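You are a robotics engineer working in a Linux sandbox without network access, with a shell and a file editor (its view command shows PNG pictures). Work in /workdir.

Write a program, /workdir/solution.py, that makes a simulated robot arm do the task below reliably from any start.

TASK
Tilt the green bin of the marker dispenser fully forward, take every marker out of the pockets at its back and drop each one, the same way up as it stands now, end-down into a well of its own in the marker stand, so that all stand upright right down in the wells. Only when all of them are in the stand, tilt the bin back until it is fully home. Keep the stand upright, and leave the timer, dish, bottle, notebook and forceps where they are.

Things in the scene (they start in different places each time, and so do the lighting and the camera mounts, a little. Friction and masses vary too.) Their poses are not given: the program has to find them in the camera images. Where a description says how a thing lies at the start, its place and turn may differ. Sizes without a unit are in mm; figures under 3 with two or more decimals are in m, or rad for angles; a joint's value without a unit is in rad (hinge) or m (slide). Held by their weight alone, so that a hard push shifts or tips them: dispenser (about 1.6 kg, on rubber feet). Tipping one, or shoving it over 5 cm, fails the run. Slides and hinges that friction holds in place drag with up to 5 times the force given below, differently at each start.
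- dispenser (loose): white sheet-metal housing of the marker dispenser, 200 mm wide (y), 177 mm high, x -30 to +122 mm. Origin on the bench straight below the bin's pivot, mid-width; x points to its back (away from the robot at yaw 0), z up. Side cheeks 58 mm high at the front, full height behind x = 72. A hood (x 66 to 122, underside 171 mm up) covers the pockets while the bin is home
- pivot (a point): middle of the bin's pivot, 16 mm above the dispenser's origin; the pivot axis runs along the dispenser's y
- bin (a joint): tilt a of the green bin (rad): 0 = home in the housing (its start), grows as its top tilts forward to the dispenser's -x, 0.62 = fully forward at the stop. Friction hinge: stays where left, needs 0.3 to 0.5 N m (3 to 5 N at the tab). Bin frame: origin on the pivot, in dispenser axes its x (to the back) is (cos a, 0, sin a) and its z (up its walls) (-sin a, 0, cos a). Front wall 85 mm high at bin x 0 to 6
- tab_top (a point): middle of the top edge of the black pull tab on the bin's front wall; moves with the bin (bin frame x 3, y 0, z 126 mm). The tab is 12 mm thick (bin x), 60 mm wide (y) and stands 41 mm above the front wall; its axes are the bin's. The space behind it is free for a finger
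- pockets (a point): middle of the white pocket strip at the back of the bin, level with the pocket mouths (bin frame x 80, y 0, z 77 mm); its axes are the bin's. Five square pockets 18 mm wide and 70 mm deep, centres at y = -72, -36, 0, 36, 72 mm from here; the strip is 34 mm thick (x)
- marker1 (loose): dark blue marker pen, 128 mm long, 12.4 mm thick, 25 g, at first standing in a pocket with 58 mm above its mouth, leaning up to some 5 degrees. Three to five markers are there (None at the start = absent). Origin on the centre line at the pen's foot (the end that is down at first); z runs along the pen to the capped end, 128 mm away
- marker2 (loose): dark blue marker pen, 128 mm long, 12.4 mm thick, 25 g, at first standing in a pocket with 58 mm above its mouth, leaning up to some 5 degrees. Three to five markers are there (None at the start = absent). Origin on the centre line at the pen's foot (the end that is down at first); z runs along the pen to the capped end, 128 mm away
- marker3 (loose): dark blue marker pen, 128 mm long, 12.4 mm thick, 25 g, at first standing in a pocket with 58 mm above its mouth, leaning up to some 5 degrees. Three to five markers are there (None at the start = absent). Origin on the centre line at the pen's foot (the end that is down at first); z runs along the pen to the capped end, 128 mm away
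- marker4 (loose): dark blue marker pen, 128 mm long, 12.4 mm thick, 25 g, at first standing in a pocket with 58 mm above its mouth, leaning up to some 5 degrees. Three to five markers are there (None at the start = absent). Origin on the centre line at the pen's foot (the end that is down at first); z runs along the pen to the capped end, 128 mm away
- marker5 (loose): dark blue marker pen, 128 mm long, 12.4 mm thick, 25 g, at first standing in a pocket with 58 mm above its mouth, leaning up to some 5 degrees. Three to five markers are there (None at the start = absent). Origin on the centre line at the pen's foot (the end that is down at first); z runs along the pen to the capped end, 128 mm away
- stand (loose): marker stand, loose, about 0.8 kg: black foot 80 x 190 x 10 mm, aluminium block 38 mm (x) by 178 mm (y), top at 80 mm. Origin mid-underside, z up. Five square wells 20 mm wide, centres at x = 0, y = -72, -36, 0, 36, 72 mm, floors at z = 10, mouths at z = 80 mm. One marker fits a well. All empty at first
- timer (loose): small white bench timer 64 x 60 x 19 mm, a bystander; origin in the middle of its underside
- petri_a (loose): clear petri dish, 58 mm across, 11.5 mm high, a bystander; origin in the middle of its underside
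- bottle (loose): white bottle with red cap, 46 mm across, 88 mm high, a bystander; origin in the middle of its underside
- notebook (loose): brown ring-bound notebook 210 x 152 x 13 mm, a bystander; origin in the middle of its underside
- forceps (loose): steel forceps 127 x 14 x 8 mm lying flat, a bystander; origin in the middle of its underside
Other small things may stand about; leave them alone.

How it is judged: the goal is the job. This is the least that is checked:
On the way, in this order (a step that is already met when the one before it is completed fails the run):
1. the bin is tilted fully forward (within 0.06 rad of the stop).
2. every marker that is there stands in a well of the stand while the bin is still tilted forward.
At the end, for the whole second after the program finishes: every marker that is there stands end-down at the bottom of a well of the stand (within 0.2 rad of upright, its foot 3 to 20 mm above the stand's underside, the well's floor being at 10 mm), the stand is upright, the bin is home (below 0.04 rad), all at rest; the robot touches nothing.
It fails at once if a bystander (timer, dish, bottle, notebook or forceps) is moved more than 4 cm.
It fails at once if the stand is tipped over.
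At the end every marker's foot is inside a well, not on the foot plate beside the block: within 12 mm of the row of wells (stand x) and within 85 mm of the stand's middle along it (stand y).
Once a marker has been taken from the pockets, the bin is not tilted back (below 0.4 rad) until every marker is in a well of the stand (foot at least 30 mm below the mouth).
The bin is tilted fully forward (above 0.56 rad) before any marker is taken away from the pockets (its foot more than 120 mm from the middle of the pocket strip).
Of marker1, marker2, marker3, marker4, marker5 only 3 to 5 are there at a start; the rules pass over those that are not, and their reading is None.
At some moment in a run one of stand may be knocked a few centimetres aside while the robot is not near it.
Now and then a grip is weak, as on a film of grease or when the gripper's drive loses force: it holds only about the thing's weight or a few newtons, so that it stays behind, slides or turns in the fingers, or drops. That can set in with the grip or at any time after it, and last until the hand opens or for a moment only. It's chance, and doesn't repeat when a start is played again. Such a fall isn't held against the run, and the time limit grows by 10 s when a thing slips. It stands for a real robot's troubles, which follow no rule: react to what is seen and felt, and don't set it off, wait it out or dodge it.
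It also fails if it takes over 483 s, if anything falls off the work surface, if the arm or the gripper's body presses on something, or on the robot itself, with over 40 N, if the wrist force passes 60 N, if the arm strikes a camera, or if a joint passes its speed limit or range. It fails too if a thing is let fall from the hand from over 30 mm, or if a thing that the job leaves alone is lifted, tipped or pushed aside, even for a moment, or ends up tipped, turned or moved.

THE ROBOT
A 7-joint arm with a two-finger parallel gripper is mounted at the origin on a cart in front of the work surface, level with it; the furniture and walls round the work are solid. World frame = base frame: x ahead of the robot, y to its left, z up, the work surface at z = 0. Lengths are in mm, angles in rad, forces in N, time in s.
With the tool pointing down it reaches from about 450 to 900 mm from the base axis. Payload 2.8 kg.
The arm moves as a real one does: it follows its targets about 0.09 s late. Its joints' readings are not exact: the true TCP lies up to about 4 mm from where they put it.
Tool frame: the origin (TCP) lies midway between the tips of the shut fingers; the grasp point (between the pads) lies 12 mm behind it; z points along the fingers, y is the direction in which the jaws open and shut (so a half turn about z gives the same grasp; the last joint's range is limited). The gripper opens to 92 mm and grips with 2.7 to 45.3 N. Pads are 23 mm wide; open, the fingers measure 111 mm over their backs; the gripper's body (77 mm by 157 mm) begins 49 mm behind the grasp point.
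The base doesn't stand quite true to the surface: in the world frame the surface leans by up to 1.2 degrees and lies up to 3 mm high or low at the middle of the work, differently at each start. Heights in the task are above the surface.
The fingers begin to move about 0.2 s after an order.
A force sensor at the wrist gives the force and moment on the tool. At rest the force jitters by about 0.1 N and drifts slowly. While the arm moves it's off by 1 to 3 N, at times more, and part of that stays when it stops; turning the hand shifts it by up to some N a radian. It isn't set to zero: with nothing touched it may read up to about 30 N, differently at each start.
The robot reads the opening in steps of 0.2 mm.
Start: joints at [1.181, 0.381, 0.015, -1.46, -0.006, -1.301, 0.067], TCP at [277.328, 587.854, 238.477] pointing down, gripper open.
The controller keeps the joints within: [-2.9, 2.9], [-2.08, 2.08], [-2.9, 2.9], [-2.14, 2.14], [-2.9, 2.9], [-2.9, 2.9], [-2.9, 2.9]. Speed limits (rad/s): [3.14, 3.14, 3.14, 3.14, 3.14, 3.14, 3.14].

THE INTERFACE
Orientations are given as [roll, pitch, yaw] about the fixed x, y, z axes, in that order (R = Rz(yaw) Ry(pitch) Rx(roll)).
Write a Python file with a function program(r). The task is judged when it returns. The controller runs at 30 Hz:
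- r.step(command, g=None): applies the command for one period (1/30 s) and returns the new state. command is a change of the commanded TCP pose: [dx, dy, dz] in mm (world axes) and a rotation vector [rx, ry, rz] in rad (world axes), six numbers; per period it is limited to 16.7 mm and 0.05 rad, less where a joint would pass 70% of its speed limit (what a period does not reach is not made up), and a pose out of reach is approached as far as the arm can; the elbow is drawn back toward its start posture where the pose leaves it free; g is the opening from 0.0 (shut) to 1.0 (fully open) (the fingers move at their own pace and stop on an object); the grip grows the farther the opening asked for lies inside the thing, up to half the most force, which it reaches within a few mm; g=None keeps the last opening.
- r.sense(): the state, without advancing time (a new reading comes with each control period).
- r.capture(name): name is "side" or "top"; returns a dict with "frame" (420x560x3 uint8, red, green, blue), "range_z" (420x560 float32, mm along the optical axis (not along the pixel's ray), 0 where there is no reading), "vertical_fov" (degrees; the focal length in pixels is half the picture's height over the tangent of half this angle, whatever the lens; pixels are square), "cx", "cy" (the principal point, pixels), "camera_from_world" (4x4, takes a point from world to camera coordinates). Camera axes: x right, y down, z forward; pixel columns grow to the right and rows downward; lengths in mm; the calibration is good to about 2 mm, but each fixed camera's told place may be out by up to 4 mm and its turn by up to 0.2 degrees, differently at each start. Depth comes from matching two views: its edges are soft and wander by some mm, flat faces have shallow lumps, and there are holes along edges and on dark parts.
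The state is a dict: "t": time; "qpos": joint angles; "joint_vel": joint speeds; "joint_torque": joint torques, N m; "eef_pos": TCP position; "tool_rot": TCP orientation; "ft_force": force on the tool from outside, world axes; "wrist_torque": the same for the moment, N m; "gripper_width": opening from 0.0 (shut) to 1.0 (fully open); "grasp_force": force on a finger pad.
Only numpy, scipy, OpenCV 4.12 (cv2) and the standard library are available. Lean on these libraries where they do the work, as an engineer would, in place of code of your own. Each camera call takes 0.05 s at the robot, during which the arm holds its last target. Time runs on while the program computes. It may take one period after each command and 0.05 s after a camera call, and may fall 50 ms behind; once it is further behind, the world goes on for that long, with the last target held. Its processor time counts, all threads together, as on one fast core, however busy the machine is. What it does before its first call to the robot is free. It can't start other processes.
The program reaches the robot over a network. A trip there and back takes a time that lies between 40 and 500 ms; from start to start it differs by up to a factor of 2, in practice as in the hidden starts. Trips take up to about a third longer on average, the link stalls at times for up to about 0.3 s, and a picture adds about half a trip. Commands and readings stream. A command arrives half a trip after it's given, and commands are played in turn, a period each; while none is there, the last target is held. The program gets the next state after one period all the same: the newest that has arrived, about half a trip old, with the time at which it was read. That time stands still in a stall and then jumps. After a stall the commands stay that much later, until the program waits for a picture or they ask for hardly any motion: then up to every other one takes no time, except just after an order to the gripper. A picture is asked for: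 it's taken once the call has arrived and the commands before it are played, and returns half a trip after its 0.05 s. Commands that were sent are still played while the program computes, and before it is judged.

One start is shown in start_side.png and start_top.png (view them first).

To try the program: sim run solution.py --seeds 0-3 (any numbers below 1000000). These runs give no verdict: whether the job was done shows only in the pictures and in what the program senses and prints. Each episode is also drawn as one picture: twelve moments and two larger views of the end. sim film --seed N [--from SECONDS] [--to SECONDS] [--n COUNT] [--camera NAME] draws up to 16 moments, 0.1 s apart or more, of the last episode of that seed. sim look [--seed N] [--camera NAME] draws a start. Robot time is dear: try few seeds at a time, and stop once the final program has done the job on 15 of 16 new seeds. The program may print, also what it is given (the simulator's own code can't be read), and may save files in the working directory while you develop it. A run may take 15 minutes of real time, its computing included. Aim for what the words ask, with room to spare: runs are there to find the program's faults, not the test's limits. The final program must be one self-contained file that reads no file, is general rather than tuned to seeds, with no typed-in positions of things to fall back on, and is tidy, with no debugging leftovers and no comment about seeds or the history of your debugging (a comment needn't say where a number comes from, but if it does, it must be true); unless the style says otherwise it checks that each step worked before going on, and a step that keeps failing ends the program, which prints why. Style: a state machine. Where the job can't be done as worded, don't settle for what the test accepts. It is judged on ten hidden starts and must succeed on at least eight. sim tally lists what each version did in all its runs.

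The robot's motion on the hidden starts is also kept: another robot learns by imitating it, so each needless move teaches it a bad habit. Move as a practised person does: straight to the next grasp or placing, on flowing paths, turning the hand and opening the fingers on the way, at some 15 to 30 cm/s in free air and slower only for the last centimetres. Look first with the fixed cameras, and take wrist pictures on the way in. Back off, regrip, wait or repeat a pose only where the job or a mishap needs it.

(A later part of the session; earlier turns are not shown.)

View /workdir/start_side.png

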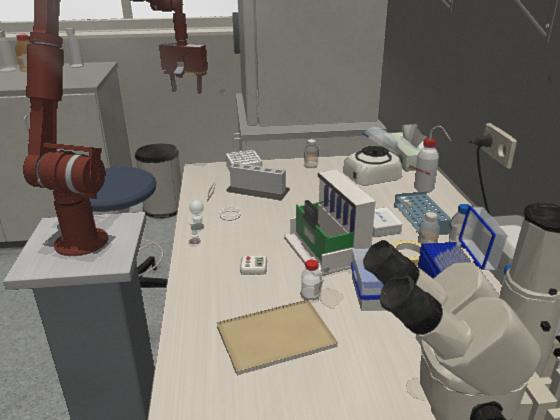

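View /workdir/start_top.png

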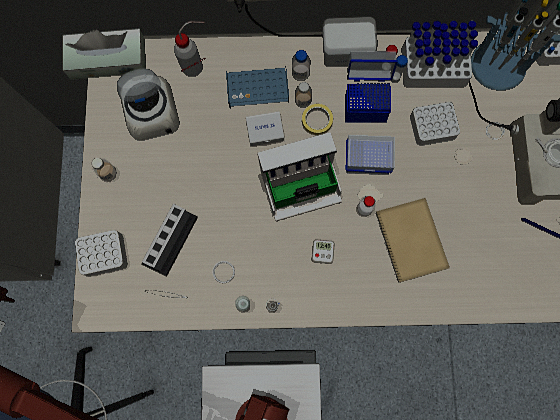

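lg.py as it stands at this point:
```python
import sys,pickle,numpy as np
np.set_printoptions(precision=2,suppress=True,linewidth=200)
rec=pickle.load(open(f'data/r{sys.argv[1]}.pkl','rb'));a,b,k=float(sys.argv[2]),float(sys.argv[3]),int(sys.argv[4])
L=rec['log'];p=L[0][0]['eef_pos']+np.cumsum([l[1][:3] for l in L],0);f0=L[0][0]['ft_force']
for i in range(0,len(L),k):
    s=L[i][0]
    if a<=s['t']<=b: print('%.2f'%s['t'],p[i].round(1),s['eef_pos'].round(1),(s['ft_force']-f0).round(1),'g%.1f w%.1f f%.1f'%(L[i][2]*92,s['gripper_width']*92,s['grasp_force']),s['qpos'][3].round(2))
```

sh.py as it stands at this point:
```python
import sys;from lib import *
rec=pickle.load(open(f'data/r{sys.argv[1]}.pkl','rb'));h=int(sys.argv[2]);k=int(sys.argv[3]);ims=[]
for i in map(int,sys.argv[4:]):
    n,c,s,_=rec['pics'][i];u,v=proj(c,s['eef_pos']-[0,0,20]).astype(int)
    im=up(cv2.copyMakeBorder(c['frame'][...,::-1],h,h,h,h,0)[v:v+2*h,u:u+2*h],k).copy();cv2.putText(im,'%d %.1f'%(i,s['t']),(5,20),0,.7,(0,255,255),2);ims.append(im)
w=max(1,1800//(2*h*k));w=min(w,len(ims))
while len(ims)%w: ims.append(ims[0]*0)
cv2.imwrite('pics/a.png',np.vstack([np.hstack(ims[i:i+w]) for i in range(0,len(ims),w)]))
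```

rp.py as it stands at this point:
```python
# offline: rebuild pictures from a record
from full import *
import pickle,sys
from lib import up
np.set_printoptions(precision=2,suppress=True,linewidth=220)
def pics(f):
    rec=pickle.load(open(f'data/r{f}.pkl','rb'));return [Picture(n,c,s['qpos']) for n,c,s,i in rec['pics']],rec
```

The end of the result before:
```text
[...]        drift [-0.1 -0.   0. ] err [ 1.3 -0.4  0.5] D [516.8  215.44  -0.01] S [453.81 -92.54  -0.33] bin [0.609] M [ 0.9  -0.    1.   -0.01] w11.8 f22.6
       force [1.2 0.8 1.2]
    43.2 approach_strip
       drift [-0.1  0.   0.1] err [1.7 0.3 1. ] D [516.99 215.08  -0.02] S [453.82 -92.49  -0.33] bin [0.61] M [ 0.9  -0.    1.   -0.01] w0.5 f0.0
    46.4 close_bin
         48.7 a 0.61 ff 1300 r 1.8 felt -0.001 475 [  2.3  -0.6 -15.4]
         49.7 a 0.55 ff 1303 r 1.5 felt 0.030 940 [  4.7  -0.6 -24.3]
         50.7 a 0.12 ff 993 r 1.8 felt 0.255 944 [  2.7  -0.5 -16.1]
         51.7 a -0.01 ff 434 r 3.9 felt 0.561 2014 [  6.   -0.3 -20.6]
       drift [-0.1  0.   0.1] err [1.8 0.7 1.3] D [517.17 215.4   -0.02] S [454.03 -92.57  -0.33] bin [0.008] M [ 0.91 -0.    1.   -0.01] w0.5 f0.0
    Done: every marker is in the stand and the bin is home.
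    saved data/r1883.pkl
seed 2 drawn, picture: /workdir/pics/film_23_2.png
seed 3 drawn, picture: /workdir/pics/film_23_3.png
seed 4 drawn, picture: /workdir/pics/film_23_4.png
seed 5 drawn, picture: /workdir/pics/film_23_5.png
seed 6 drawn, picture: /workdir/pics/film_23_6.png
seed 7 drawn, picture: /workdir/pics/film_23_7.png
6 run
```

```bash
cd /workdir; python3 lg.py 1842 24.5 30 4; python3 sh.py 1842 60 5 7 10 12 8 11 13;python3 -c "
from rp import *
P,rec=pics(1844)
for n,c,s,i in rec['pics'][7:18]: print(n,s['t'],s['eef_pos'],s['joint_vel'])"
```

View /workdir/pics/a.png

```text
25.33 [594.7 -76.8 276.2] [596.1 -78.8 278.8] [ 1.8 -0.4 -1. ] g10.4 w12.0 f22.7 -1.09
25.49 [600.2 -78.8 269.6] [596.1 -78.9 278.7] [ 1.6 -0.4 -1. ] g10.4 w12.0 f22.7 -1.09
25.62 [610.7 -82.5 254.6] [596.2 -78.9 278.7] [ 1.2 -0.4 -1. ] g10.4 w12.0 f22.7 -1.09
25.76 [616.3 -84.3 232.8] [598.7 -79.6 276.1] [ 0.8 -0.5 -0.3] g10.4 w12.0 f22.6 -1.09
25.89 [616.9 -84.1 206.7] [606.9 -82.4 266.1] [ 1.1 -0.2 -0.7] g10.4 w12.0 f22.6 -1.06
26.02 [617.  -83.8 184.3] [615.4 -85.8 247.3] [ 1.4 -0.7 -0.2] g10.4 w12.0 f22.6 -1.05
26.15 [617.  -83.6 174.8] [619.7 -86.8 225.8] [ 0.1 -0.1 -0.5] g10.4 w12.0 f22.7 -1.06
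26.29 [617.  -83.6 172.1] [620.  -86.2 198.9] [ 1.3 -0.3 -1.2] g10.4 w12.0 f22.6 -1.09
26.43 [617.  -83.6 169.7] [619.5 -85.8 181.3] [ 1.8 -0.4 -2.3] g10.4 w12.0 f22.6 -1.11
26.55 [617.  -83.5 167.3] [619.3 -85.8 176.1] [ 1.8 -0.3 -1. ] g10.4 w12.0 f22.6 -1.12
26.69 [617.  -83.5 164.8] [619.3 -85.7 173.6] [ 1.3 -0.4 -1.1] g10.4 w12.0 f22.7 -1.12
26.82 [617.  -83.4 160. ] [619.2 -85.6 171.1] [ 1.1 -0.6 -0.7] g10.4 w12.0 f22.7 -1.13
26.95 [617.  -83.3 150.1] [619.  -85.6 168.8] [ 1.7 -0.1  2.3] g10.4 w12.0 f22.6 -1.13
27.09 [617.  -83.2 144.1] [618.5 -85.7 168.6] [ 3.  -0.1  7.4] g10.4 w12.0 f22.7 -1.13
side 16.8083 [524.2  267.11 282.63] [-0.  0.  0.  0.  0. -0.  0.]
top 17.2833 [524.25 267.37 282.39] [-0.  0.  0. -0.  0.  0.  0.]
top 23.4833 [572.02  19.21 136.46] [ 0.  0. -0.  0.  0.  0.  0.]
side 26.2833 [543.98 295.72 281.72] [-0.01  0.01 -0.02  0.    0.    0.   -0.  ]
top 26.7667 [545.28 294.2  281.39] [0. 0. 0. 0. 0. 0. 0.]
top 33.15 [557.64 -13.79 136.72] [ 0.  0. -0. -0.  0.  0.  0.]
side 36.5333 [587.6  352.64 280.52] [-0.01  0.01  0.01  0.    0.   -0.    0.  ]
top 36.9917 [586.78 354.58 280.32] [ 0.01  0.    0.    0.    0.   -0.   -0.  ]
top 43.8417 [543.01 -46.7  136.92] [ 0. -0. -0.  0.  0.  0.  0.]
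side 47.2917 [608.75 381.46 280.05] [-0.    0.01  0.01  0.    0.01  0.    0.  ]
top 47.7417 [607.07 384.86 279.82] [ 0.01  0.    0.    0.    0.   -0.   -0.  ]
```

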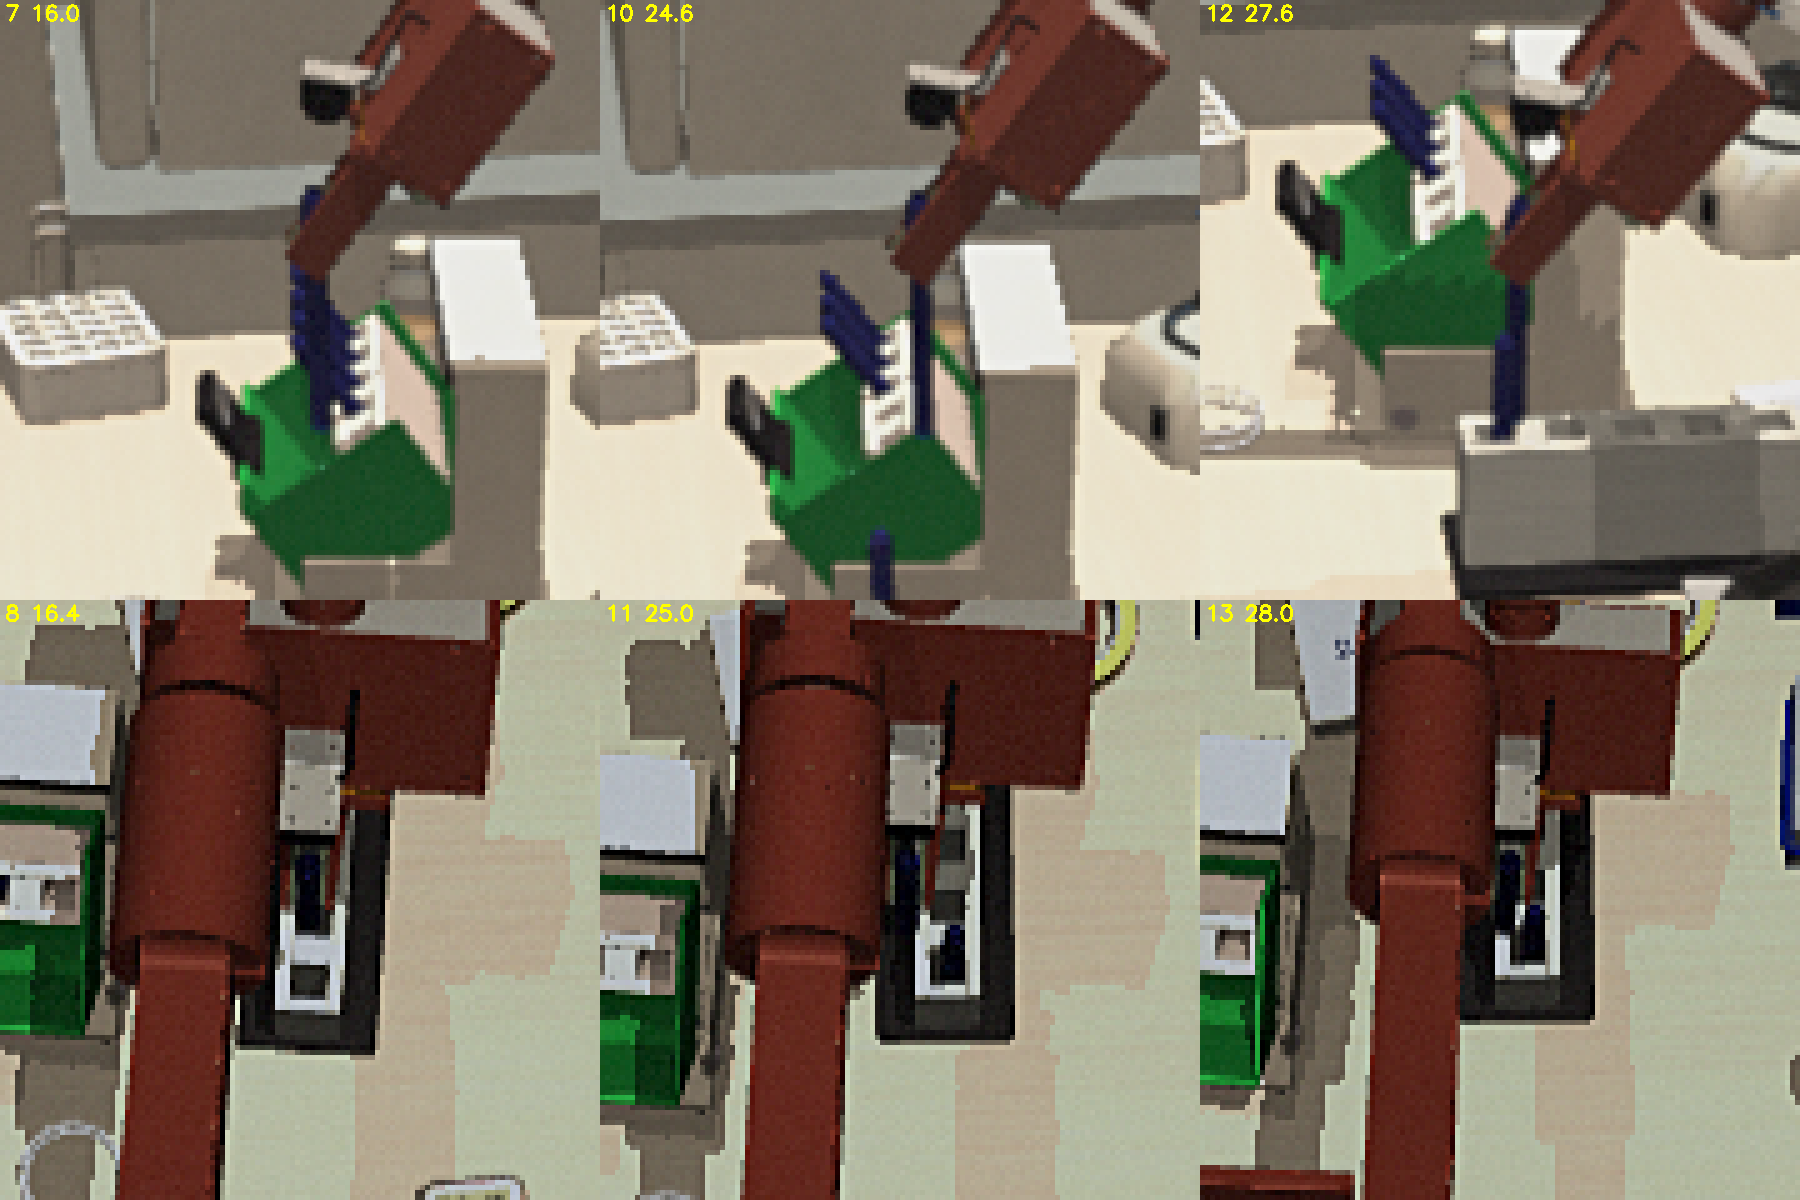

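```bash
cd /workdir; cat > t7.py <<'E'
from rp import *
import time
P,rec=pics(1842);sc=Scene();sc.survey(P[1]);sc.fit(P[:2],['dispenser','stand'],5);sc.fit(P[2:4],['dispenser','hand'],5);sc.reset('bin',[.61])
old=sc['stand'].copy()
for ps in [P[10:11],P[11:12],P[10:12],P[12:14]]:
    sc.reset('stand',old);t=time.time();print(sc.stand_evidence(ps,old[None]),sc.follow_stand(ps),sc['stand'],time.time()-t,sc.stand_evidence(ps,sc['stand'][None]));sc.fit(ps,['stand'],4);print(sc['stand'],sc.stand_evidence(ps,sc['stand'][None]))
E
python3 t7.py; sim film --seed 5 --from 22 --to 25.5 --n 12 --camera side
```

```text
(array([15]), array([5])) True [660.84 -90.66   1.46] 0.07735705375671387 (array([24]), array([0]))
[662.48 -85.25   1.46] (array([23]), array([0]))
(array([1]), array([10])) True [685.28 -96.76   1.62] 0.0633554458618164 (array([8]), array([0]))
[686.86 -99.05   1.55] (array([7]), array([0]))
(array([17]), array([15])) True [661.25 -96.54   1.53] 0.13734960556030273 (array([24]), array([3]))
[661.96 -88.77   1.54] (array([23]), array([8]))
(array([5]), array([21])) True [ 685.12 -100.48    1.55] 0.13032007217407227 (array([30]), array([0]))
[686.91 -99.71   1.54] (array([29]), array([0]))
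picture: /workdir/pics/part_1_5.png
```

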